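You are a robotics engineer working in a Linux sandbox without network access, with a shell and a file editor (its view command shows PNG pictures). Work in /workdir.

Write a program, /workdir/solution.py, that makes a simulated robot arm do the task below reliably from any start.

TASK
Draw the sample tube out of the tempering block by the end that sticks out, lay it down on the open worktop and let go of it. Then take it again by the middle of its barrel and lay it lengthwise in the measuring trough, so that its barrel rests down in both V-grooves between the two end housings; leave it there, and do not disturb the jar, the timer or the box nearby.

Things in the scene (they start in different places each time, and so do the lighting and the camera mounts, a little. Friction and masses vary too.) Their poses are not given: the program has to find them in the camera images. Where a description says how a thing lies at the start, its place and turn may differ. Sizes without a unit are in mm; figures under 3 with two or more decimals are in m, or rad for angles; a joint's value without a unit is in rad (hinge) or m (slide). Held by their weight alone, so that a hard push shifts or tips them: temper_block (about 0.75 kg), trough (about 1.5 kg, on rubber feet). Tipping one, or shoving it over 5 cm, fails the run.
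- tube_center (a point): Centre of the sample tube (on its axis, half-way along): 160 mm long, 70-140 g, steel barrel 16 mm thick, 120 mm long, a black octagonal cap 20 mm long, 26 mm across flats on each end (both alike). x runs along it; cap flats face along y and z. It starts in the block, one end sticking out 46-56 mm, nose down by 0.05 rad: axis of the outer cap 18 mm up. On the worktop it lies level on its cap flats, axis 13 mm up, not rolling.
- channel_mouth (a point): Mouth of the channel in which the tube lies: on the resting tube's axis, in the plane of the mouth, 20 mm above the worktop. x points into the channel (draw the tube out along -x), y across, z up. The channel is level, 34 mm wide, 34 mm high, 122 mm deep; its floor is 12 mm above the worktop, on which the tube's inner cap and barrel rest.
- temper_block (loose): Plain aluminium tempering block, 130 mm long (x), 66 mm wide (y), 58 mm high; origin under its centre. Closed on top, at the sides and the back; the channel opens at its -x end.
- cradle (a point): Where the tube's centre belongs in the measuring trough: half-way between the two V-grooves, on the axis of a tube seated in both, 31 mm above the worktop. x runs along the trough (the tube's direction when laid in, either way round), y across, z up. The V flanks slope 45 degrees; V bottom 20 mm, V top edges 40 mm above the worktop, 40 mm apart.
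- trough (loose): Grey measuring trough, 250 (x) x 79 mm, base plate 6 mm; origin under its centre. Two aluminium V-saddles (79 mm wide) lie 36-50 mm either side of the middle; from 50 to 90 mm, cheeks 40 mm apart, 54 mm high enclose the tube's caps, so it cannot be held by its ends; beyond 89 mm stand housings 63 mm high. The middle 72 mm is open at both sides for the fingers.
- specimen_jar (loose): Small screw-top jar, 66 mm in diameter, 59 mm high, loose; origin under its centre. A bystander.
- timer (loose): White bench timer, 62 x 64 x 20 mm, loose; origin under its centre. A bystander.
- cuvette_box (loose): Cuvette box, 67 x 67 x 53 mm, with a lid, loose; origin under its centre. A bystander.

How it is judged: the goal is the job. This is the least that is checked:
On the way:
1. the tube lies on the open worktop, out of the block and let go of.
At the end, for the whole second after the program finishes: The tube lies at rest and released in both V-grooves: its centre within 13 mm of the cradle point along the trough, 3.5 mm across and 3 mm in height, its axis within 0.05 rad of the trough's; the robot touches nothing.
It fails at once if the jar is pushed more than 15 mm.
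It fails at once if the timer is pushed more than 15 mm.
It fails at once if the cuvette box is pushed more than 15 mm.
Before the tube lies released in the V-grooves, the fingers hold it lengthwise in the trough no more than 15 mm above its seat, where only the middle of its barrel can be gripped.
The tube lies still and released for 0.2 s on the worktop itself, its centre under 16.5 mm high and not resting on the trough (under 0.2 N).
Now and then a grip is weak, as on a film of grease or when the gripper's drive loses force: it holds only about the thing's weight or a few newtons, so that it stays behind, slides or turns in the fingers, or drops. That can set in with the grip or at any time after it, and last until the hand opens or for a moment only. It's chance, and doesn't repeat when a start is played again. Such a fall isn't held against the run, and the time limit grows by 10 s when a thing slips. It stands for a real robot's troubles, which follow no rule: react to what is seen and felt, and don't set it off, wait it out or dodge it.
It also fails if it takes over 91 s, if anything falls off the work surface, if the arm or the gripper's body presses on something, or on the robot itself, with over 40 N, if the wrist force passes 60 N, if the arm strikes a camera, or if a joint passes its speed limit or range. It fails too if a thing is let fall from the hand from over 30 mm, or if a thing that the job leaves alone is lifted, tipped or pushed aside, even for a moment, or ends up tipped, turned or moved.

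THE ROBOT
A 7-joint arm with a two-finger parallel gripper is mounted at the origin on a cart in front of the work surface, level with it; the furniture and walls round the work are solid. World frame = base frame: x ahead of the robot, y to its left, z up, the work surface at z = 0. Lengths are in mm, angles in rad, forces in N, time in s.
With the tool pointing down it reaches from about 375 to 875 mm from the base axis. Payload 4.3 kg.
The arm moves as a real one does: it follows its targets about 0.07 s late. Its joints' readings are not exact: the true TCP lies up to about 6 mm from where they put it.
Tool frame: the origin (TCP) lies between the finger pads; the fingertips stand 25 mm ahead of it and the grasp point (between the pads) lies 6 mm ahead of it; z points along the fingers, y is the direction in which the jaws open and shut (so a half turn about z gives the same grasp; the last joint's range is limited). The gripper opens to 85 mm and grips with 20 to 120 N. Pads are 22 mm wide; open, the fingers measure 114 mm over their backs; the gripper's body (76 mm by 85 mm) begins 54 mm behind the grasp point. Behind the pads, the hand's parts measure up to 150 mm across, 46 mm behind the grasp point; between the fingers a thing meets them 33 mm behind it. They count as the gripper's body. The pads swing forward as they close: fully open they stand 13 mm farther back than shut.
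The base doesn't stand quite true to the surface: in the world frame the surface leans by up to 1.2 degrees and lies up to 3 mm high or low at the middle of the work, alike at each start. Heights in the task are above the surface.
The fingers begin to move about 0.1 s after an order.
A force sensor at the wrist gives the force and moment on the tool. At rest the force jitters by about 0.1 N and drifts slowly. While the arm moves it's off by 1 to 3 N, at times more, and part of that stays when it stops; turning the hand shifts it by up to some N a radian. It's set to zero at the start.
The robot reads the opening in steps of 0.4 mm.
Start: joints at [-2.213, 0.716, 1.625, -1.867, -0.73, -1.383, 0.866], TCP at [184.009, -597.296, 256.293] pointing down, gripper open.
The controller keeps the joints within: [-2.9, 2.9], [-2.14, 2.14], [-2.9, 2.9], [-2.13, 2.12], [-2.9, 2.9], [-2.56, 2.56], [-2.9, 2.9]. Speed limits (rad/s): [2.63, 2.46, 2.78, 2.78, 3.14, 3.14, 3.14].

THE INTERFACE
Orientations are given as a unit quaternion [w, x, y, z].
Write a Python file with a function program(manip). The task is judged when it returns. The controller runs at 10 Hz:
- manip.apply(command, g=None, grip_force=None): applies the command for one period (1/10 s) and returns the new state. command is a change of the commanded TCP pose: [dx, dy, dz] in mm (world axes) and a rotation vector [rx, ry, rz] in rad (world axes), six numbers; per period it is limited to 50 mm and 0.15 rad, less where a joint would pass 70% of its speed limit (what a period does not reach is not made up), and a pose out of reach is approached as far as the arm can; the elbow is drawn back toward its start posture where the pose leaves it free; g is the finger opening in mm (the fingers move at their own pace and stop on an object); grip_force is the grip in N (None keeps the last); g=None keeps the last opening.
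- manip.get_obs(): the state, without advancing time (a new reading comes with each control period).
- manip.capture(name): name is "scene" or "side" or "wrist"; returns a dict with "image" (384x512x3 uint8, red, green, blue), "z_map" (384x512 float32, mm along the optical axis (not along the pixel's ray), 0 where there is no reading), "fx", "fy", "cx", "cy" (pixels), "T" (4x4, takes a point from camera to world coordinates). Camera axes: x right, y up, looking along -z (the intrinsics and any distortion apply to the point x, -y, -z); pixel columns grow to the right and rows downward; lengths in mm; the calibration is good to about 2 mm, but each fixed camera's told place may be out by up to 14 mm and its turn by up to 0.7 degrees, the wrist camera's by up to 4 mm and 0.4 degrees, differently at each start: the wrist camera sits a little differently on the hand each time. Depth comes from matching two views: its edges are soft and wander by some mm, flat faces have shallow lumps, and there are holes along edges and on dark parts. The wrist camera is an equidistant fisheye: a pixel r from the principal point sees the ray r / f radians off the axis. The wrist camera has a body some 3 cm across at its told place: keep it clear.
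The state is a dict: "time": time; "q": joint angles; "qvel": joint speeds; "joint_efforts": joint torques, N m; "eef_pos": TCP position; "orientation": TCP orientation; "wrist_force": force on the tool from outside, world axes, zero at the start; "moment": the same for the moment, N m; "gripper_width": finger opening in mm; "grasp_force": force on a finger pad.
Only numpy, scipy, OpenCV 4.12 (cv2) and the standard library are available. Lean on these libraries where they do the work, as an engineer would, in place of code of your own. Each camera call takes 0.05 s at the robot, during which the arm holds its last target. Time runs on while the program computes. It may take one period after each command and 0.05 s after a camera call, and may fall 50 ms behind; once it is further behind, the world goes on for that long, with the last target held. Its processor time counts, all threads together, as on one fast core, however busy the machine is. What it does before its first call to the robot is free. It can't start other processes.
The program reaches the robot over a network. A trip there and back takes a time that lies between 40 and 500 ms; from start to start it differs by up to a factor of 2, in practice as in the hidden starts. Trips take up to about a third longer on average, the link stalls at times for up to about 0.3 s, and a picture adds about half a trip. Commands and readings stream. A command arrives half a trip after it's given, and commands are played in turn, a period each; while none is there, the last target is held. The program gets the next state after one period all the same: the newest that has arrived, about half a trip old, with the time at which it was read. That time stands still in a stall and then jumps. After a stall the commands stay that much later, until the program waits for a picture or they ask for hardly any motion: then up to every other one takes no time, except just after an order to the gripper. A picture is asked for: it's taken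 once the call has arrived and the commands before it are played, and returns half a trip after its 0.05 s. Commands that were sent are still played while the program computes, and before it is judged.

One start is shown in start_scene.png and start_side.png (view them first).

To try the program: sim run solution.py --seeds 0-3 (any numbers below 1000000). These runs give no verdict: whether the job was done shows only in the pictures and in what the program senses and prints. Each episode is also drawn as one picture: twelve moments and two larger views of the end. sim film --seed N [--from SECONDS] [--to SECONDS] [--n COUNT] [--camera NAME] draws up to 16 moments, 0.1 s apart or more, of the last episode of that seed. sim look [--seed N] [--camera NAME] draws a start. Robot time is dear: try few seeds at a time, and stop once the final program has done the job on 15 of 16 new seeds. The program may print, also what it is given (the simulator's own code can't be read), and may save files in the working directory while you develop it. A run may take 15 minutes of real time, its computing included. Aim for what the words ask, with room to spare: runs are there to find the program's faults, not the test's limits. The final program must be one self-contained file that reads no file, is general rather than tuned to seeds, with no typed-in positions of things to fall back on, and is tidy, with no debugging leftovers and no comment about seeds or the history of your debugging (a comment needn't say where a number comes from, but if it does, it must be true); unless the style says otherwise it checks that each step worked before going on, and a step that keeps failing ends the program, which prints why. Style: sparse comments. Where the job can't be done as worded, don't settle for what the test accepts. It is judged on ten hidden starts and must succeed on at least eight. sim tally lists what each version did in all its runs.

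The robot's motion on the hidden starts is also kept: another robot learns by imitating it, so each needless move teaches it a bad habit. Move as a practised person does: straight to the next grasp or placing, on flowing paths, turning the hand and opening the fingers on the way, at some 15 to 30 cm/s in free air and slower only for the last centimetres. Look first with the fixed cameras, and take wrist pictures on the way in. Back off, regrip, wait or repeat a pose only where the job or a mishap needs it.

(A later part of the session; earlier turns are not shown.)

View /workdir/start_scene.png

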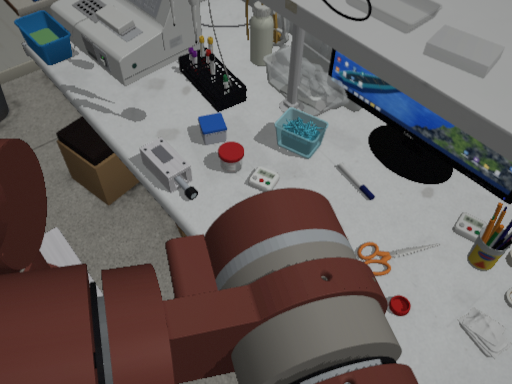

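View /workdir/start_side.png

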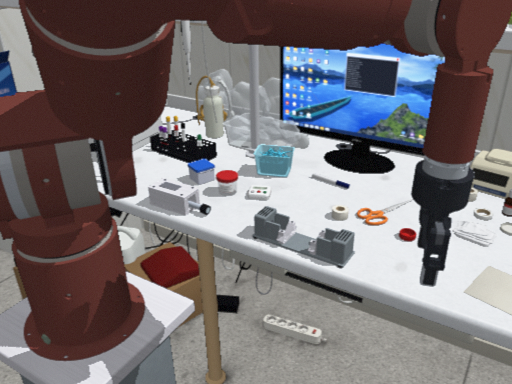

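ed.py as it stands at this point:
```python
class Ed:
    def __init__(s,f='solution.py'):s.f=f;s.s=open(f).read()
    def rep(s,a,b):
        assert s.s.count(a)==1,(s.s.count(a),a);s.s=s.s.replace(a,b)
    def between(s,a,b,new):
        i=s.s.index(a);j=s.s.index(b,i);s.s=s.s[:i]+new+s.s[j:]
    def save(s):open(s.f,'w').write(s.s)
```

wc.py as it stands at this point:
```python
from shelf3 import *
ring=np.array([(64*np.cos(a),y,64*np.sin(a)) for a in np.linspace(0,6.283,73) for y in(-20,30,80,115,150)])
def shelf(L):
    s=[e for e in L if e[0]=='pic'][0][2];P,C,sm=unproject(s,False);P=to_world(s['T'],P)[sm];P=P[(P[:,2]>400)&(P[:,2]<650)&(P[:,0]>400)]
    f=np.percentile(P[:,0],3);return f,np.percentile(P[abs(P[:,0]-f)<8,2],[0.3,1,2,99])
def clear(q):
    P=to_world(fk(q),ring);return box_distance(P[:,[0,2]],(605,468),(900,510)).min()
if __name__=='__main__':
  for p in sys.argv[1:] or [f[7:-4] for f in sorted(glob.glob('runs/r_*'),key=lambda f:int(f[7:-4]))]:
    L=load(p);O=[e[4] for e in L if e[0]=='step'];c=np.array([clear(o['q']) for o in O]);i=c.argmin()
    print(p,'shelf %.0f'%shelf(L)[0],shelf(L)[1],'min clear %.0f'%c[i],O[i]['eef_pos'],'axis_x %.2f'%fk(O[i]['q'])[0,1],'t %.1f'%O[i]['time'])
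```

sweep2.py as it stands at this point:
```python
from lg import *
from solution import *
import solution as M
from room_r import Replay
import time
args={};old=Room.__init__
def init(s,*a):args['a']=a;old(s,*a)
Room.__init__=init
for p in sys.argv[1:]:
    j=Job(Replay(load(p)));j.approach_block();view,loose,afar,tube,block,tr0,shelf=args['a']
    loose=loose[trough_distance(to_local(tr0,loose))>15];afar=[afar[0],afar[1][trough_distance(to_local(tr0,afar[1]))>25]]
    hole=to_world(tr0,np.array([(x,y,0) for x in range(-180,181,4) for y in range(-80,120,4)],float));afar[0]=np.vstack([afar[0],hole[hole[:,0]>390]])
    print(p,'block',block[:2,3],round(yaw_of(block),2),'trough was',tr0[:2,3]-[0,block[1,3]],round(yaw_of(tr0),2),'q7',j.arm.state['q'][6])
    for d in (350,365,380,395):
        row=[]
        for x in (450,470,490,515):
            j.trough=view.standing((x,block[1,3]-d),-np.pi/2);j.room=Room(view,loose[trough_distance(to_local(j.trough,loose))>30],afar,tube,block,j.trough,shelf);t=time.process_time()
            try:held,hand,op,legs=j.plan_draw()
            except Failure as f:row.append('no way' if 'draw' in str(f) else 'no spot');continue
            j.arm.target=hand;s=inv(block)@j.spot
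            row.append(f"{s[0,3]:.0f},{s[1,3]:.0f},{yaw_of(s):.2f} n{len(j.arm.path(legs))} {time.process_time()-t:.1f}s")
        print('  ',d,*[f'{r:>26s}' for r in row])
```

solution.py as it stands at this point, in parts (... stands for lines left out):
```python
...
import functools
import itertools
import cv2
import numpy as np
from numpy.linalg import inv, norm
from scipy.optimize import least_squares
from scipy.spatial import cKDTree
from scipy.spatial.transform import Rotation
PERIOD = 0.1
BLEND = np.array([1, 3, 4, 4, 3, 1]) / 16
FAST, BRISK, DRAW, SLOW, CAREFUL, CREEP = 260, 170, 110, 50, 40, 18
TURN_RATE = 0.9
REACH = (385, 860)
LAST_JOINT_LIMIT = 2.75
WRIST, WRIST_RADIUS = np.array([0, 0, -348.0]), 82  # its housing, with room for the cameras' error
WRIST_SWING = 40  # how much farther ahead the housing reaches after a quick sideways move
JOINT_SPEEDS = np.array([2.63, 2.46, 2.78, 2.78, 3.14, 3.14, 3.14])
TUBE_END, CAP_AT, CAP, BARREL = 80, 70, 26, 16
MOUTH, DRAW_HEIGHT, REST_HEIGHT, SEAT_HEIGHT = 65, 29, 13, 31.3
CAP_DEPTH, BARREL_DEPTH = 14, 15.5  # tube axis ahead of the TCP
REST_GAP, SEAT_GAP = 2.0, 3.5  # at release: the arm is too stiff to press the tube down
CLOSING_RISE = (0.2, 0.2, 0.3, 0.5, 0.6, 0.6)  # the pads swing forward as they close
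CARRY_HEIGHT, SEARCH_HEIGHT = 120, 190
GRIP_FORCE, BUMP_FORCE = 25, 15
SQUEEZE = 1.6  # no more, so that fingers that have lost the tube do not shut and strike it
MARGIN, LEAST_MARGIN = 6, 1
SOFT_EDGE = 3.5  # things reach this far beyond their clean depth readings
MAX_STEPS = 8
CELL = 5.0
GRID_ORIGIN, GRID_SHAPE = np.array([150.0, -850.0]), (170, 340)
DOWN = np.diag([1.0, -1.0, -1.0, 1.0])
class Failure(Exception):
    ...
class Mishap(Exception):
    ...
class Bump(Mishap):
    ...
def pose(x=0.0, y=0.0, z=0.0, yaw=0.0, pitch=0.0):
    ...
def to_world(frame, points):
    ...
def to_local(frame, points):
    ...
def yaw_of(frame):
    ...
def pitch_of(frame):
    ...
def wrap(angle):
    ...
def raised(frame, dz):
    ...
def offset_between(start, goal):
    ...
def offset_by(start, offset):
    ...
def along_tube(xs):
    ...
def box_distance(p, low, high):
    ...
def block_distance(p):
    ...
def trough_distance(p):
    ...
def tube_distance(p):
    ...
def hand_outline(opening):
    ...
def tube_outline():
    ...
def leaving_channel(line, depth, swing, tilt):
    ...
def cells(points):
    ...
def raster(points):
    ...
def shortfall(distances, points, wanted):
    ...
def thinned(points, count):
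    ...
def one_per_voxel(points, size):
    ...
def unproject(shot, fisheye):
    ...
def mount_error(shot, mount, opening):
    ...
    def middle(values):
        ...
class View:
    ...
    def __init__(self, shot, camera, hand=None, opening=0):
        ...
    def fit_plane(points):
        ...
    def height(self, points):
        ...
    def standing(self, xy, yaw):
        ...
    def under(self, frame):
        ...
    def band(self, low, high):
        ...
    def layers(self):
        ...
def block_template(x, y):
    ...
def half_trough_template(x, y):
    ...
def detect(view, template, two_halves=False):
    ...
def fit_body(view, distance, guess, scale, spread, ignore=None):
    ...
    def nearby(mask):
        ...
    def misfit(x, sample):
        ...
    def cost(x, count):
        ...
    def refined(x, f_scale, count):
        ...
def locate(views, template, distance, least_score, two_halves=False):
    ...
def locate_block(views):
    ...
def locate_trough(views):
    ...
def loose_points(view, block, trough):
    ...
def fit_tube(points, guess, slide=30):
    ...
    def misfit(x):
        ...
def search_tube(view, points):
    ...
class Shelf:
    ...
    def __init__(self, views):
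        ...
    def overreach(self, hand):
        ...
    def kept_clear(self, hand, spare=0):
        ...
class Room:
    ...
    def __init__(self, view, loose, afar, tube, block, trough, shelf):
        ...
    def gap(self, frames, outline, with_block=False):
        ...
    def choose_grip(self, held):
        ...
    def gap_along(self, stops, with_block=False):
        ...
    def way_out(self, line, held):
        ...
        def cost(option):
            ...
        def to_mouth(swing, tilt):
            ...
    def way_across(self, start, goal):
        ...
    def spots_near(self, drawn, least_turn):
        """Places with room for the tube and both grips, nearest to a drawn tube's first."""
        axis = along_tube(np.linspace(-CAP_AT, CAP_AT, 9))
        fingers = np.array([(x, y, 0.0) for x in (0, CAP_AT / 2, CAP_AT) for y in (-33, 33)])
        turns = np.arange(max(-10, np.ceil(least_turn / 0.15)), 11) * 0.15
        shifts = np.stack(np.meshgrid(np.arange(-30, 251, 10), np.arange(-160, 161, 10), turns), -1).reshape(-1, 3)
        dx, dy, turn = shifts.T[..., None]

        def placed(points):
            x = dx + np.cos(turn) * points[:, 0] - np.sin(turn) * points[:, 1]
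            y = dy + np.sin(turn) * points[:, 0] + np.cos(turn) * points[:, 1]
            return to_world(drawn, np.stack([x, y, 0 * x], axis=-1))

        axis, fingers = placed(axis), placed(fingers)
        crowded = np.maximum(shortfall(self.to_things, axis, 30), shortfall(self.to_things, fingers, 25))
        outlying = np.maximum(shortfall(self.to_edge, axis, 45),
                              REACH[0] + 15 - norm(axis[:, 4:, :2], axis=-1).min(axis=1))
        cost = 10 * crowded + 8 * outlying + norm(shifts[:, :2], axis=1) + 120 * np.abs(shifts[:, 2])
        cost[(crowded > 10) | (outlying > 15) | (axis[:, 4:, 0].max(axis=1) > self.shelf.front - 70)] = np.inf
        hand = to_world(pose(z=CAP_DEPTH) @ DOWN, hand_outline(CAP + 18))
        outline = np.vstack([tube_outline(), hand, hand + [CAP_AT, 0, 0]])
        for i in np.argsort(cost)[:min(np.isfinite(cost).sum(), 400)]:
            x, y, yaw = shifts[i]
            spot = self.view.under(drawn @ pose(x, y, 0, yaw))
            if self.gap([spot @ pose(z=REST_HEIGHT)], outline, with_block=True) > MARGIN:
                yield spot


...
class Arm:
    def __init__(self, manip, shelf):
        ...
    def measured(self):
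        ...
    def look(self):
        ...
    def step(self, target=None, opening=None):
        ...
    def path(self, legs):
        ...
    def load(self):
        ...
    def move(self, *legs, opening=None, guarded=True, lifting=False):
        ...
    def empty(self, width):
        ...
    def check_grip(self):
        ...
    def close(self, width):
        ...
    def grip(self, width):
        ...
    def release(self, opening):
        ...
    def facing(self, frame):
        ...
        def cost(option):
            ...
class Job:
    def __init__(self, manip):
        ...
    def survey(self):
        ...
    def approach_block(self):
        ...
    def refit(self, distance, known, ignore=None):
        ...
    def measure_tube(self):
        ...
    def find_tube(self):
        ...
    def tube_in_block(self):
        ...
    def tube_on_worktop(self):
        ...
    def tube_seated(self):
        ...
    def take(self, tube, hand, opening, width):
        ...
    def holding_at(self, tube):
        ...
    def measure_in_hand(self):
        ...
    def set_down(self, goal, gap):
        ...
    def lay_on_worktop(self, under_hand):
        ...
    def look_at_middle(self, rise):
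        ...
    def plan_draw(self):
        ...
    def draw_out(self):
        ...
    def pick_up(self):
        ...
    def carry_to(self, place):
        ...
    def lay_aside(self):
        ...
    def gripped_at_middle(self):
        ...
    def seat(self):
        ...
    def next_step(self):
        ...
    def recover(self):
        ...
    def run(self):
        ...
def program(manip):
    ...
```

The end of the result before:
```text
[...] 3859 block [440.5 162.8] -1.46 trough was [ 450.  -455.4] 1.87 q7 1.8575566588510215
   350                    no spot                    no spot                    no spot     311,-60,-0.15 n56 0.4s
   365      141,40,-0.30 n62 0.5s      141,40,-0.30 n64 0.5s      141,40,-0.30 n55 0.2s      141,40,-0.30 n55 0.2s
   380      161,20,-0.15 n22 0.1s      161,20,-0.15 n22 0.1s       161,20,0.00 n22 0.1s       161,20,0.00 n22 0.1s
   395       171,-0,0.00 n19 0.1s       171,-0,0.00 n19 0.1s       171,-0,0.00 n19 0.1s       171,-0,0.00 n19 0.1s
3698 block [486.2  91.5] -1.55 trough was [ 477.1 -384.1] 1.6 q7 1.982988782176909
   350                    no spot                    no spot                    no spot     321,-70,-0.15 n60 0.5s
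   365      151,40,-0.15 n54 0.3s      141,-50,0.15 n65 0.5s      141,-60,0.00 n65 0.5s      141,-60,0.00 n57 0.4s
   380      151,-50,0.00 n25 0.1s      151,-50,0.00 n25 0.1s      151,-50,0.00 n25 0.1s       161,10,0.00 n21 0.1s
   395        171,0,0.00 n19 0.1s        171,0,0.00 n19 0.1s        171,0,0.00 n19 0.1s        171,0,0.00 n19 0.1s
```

```bash
cd /workdir && python3 - <<'E'
from ed import Ed
e=Ed()
e.rep('''        cost[(crowded > 10) | (outlying > 15) | (axis[:, 4:, 0].max(axis=1) > self.shelf.front - 70)] = np.inf
''','''        under_shelf = (axis[:, [4, 8], 0] + [70, 45] > self.shelf.front).any(axis=1)
        cost[(crowded > 10) | (outlying > 15) | under_shelf] = np.inf
''')
e.save()
E
sed -i 's/(350,365,380,395)/(335,350,365,380)/' sweep2.py; python3 sweep2.py 1816 3858 3859 3698 3857 1847
```

```text
1816 block [462.3 116.7] -1.73 trough was [ 496.  -373.1] 1.57 q7 1.974649471585184
   335                    no spot                    no spot                    no spot        281,0,0.15 n29 0.2s
   350       161,90,0.60 n79 0.4s                    no spot                    no spot        291,0,0.15 n30 0.2s
   365      141,90,-0.15 n58 0.4s       141,40,1.20 n66 0.6s        151,0,0.45 n62 0.3s      161,-10,0.00 n20 0.2s
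   380       141,60,0.00 n37 0.2s       141,60,0.00 n37 0.2s        161,0,0.15 n22 0.1s        161,0,0.15 n21 0.1s
3858 block [516.4 109.1] -1.52 trough was [ 504.  -457.2] 1.83 q7 2.1029133354303533
   335      141,-30,0.90 n65 0.3s                    no spot                    no spot    311,-110,-0.15 n73 0.9s
   350      141,-30,0.75 n64 0.2s      141,-30,1.05 n66 0.4s                    no spot    281,-110,-0.15 n95 0.6s
   365      141,-40,0.75 n50 0.2s      141,-60,0.00 n54 0.3s      141,-60,0.00 n62 0.4s      141,-70,0.00 n64 0.6s
   380      151,-60,0.00 n48 0.2s      151,-50,0.15 n42 0.2s      151,-50,0.15 n42 0.2s      151,-50,0.15 n42 0.2s
3859 block [440.5 162.8] -1.46 trough was [ 450.  -455.4] 1.87 q7 1.8575566588510215
   335                    no spot                    no spot                    no spot     271,-50,-0.15 n52 0.2s
   350                    no spot                    no spot                    no spot     311,-60,-0.15 n56 0.4s
   365      141,40,-0.30 n62 0.5s      141,40,-0.30 n64 0.6s      141,40,-0.30 n55 0.2s      141,40,-0.30 n55 0.3s
   380      161,20,-0.15 n22 0.1s      161,20,-0.15 n22 0.1s       161,20,0.00 n22 0.1s       161,20,0.00 n22 0.1s
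3698 block [486.2  91.5] -1.55 trough was [ 477.1 -384.1] 1.6 q7 1.982988782176909
   335        141,0,1.35 n70 0.4s                    no spot                    no spot     321,-70,-0.15 n60 0.6s
   350       171,30,0.45 n47 0.4s        141,0,1.35 n75 0.7s        141,0,1.35 n75 0.7s     321,-70,-0.15 n60 0.6s
   365      151,40,-0.15 n54 0.4s      141,-50,0.15 n65 0.5s      141,-60,0.00 n65 0.6s      141,-60,0.00 n57 0.4s
   380      151,-50,0.00 n25 0.1s      151,-50,0.00 n25 0.1s      151,-50,0.00 n25 0.1s       161,10,0.00 n21 0.1s
3857 block [502.7 199. ] -1.51 trough was [ 502.9 -513. ] 1.37 q7 2.245151389413028
   335                    no spot                    no spot                    no spot    311,-100,-0.15 n64 1.0s
   350                    no spot                    no spot                    no spot   321,-100,-0.15 n101 0.7s
   365      141,-60,0.00 n60 0.4s      141,-60,0.00 n61 0.4s                    no spot      141,-60,0.00 n64 0.7s
   380      141,-60,0.00 n37 0.2s      141,-60,0.00 n37 0.2s      141,-60,0.00 n36 0.1s      151,-60,0.00 n26 0.1s
1847 block [438.5 151.3] -1.66 trough was [ 499.6 -474.7] 1.42 q7 1.9514918408528508
   335      301,130,0.15 n72 0.8s                    no spot                    no spot       311,10,0.00 n31 0.2s
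   350       141,60,1.05 n71 0.6s                    no spot                    no spot       331,10,0.00 n33 0.2s
   365       141,90,0.00 n56 0.5s       141,60,1.05 n70 0.6s                    no spot      151,30,-0.45 n23 0.3s
   380       151,60,0.00 n26 0.1s       151,60,0.00 n26 0.1s       151,60,0.00 n26 0.1s       161,20,0.15 n21 0.1s
```

```bash
cd /workdir && python3 - <<'E'
from ed import Ed
e=Ed()
e.rep('''        shifts = np.stack(np.meshgrid(np.arange(-30, 251, 10), np.arange(-160, 161, 10), turns), -1).reshape(-1, 3)
''','''        ahead = np.r_[-30:250:10, 260:520:20]
        shifts = np.stack(np.meshgrid(ahead, np.arange(-160, 161, 10), turns), -1).reshape(-1, 3)
''')
e.rep('''        under_shelf = (axis[:, [4, 8], 0] + [70, 45] > self.shelf.front).any(axis=1)
''','''        reach = np.where(dx < 250, [70, 45], WRIST_RADIUS + WRIST_SWING)
        under_shelf = (axis[:, [4, 8], 0] + reach > self.shelf.front).any(axis=1)
''')
e.save()
E
python3 sweep2.py 1816 3858 3859 3698 3857 1847
cat > far.py <<'E'

_sn=Room.spots_near
def sn(s,drawn,lt):
    s.to_things=s.to_things.copy();ij=cells(to_world(drawn,np.array([[-110,0,0],[110,0,0.]])));s.to_things[:,ij[:,1].min():ij[:,1].max()]=0
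    return _sn(s,drawn,lt)
Room.spots_near=sn
E
cat solution.py devtail.py far.py > dev.py; sim run dev.py --seeds 4; cat solution.py devtail.py > dev.py; sim run dev.py --seeds 401; python3 wc.py $(ls -t runs | head -2 | sed 's/r_//;s/.pkl//'); sim tally | tail -3
```

```text
1816 block [462.3 116.7] -1.73 trough was [ 496.  -373.1] 1.57 q7 1.974649471585184
   335       551,80,0.00 n83 1.0s       551,80,0.00 n83 0.6s      491,40,0.15 n136 0.5s        281,0,0.15 n29 0.2s
   350       161,90,0.60 n79 0.5s     551,100,-0.45 n80 0.6s      511,50,0.15 n128 0.3s        291,0,0.15 n30 0.3s
   365      141,90,-0.15 n58 0.5s       141,40,1.20 n66 0.6s        151,0,0.45 n62 0.3s      161,-10,0.00 n20 0.2s
   380       141,60,0.00 n37 0.2s       141,60,0.00 n37 0.2s        161,0,0.15 n22 0.1s        161,0,0.15 n21 0.1s
3858 block [516.4 109.1] -1.52 trough was [ 504.  -457.2] 1.83 q7 2.1029133354303533
   335      141,-30,0.90 n65 0.3s     551,-110,0.00 n80 0.5s     511,-120,0.00 n79 0.5s     491,-100,0.00 n81 1.0s
   350      141,-30,0.75 n64 0.3s      141,-30,1.05 n66 0.4s     511,-120,0.00 n79 0.5s    281,-110,-0.15 n95 0.6s
   365      141,-40,0.75 n50 0.2s      141,-60,0.00 n54 0.3s      141,-60,0.00 n62 0.5s      141,-70,0.00 n64 0.6s
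   380      151,-60,0.00 n48 0.2s      151,-50,0.15 n42 0.2s      151,-50,0.15 n42 0.2s      151,-50,0.15 n42 0.2s
3859 block [440.5 162.8] -1.46 trough was [ 450.  -455.4] 1.87 q7 1.8575566588510215
   335      571,-30,0.00 n83 0.8s      571,-30,0.00 n84 1.0s     531,-70,0.00 n138 0.7s     271,-50,-0.15 n52 0.3s
   350      571,-50,0.00 n83 0.8s      571,-50,0.00 n83 0.8s     531,-70,0.00 n135 0.7s     311,-60,-0.15 n56 0.4s
   365      141,40,-0.30 n62 0.6s      141,40,-0.30 n64 0.6s      141,40,-0.30 n55 0.3s      141,40,-0.30 n55 0.3s
   380      161,20,-0.15 n22 0.2s      161,20,-0.15 n22 0.2s       161,20,0.00 n22 0.1s       161,20,0.00 n22 0.1s
3698 block [486.2  91.5] -1.55 trough was [ 477.1 -384.1] 1.6 q7 1.982988782176909
   335        141,0,1.35 n70 0.4s      551,-80,0.00 n83 0.7s      491,-80,0.00 n83 1.1s     321,-70,-0.15 n60 0.6s
   350       171,30,0.45 n47 0.4s        141,0,1.35 n75 0.7s        141,0,1.35 n75 0.8s     321,-70,-0.15 n60 0.6s
   365      151,40,-0.15 n54 0.4s      141,-50,0.15 n65 0.6s      141,-60,0.00 n65 0.7s      141,-60,0.00 n57 0.5s
   380      151,-50,0.00 n25 0.2s      151,-50,0.00 n25 0.2s      151,-50,0.00 n25 0.1s       161,10,0.00 n21 0.1s
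3857 block [502.7 199. ] -1.51 trough was [ 502.9 -513. ] 1.37 q7 2.245151389413028
   335     571,-60,0.00 n140 0.3s      571,-60,0.00 n82 0.5s    491,-110,0.00 n143 0.7s    311,-100,-0.15 n64 1.1s
   350     571,-70,0.00 n142 0.4s      571,-70,0.00 n81 0.4s    551,-110,0.00 n147 0.6s   321,-100,-0.15 n101 0.7s
   365      141,-60,0.00 n60 0.4s      141,-60,0.00 n61 0.4s                    no spot      141,-60,0.00 n64 0.7s
   380      141,-60,0.00 n37 0.2s      141,-60,0.00 n37 0.2s      141,-60,0.00 n36 0.2s      151,-60,0.00 n26 0.1s
1847 block [438.5 151.3] -1.66 trough was [ 499.6 -474.7] 1.42 q7 1.9514918408528508
   335      301,130,0.15 n72 0.7s      571,50,0.00 n152 0.5s      551,50,0.15 n135 0.3s       311,10,0.00 n31 0.2s
   350       141,60,1.05 n71 0.7s      591,50,0.00 n157 0.6s      571,50,0.00 n138 0.3s       331,10,0.00 n33 0.3s
   365       141,90,0.00 n56 0.6s       141,60,1.05 n70 0.6s      591,50,0.00 n143 0.5s      151,30,-0.45 n23 0.3s
   380       151,60,0.00 n26 0.2s       151,60,0.00 n26 0.2s       151,60,0.00 n26 0.2s       161,20,0.15 n21 0.1s
seed 4: ran (26.72 s, 0.84 s of it while the program computed)
  peaks (forces smoothed over 0.04 s; joint_speed as a share of its limit): {'wrist_N': 9.09, 'joint_speed': 0.56}
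  printed:
    5370
    5.6 tube True lvl [21.4  5.4] blk [35.3  1.2 21.4 -1.7  5.4] trough [338.1  38.7  21.4 296.8   5.4] spot None
    5.6 block [ 461.8  116.4    0.2 -172.9   -1. ] trough [ 495.5 -256.7    3.6  156.9    1. ] mount [  74.9    3.7 -121.1]
    5.7 plan open 44 legs 10 [50, 110, 110, 110, 110, 110, 40, 110, 170, 110] [223.   0.  43.   0.   0.]
    7.9 grip 25.2 25.7 err [-0.1  0.8 -1.8  0.   0. ] [0.2 0.3 0.5]
    13.7 inhand True [-68.8   0.1 -24.1  -0.3 -10. ] [  0.8  -0.1 -17.1]
    15.2 spot [531.  50.  -0.  15.   0.] [ 427.4 -415.8    5.5 -157.9   -1. ]
    16.9 tube True lvl [13.  -0.2] blk [531.2  51.   12.   15.2  -0.4] trough [-159.6   66.9   12.   313.7   -0.4] spot [ 0.4  1.  12.   0.2 -0.4]
    18.6 grip 15.0 24.0 err [ 0.4  0.3 -1.8 -0.  -0.1] [0.4 1.  9. ]
    20.8 inhand True [ -2.4  -0.  -16.3   0.1  -0.1] [ 67.6   0.1 -16.3]
    20.9 refit [ 492.2 -258.6    2.6 -158.2   -1.2]
    24.4 tube True lvl [31.6 -0.1] blk [367.5  89.5  30.4  14.6  -0.3] trough [ 2.1 -0.  31.5 -0.2 -0.1] spot [-155.8   63.5   30.4   -0.5   -0.3]
    Done: the tube lies in both V-grooves.
seed 4 drawn, picture: /workdir/pics/film_66_4.png
1 run
seed 401: ran (29.87 s, 1.02 s of it while the program computed)
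  peaks (forces smoothed over 0.04 s; joint_speed as a share of its limit): {'wrist_N': 8.4, 'joint_speed': 0.35}
  printed:
    5395
    5.9 tube True lvl [21.5  5.1] blk [32.6 -0.6 21.5 -0.2  5.1] trough [ 432.7 -129.5   21.5  305.4    5.1] spot None
    5.9 block [ 503.6   99.7   -1.8 -142.4   -1.1] trough [ 481.3 -383.5    4.2  180.3    1. ] mount [  73.2    4.2 -116.4]
    6.2 plan open 44 legs 11 [50, 40, 40, 40, 40, 40, 40, 40, 110, 170, 110] [195.6  42.2  96.6  29.1 -34.6]
    8.3 grip 25.2 25.7 err [ 0.3  0.5 -1.8  0.  -0. ] [ 0.4 -0.6  0.9]
    15.9 inhand True [-70.    0.1 -15.1   0.   -0.6] [  0.    0.1 -14.7]
    17.5 spot [ 221. -110.    0.  -15.    0.] [ 427.  -135.     1.6 -157.4   -1.2]
    19.2 tube True lvl [13.1 -0.2] blk [ 220.5 -108.5   13.7  -14.8   -0.4] trough [254.7  -5.9  13.7 290.8  -0.4] spot [-0.7  1.4 13.7  0.2 -0.4]
    21.0 grip 15.0 24.2 err [ 0.1  0.5 -1.8 -0.  -0. ] [-0.5  0.3  8.2]
    23.6 inhand True [ -1.3   0.1 -16.2   0.2  -0. ] [ 68.7   0.3 -16.2]
    23.7 refit [ 482.3 -385.1    3.8 -132.4   -1.3]
    27.4 tube True lvl [31.7  0.1] blk [478.  -91.5  30.6  10.2  -0.2] trough [ 1.5  0.  30.9  0.2  0.1] spot [251.3  56.7  30.6  25.2  -0.2]
    Done: the tube lies in both V-grooves.
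seed 401 drawn, picture: /workdir/pics/film_67_401.png
1 run
5395 shelf 605 [468.2 471.6 472.8 504.6] min clear 18 [517.3 -10.9 113.5] axis_x -0.52 t 7.0
5370 shelf 601 [480.2 484.3 485.7 517.1] min clear 46 [ 492.  -260.    95.9] axis_x -0.28 t 21.8
version 26, dev.py: 1 runs, on seeds 4; peak wrist force 9 N, highest fall 1 mm, largest shift of a thing to be left alone 0 mm
version 27, dev.py: 1 runs, on seeds 401; peak wrist force 8 N, highest fall 0 mm, largest shift of a thing to be left alone 0 mm
The program as it stands hasn't run.
```

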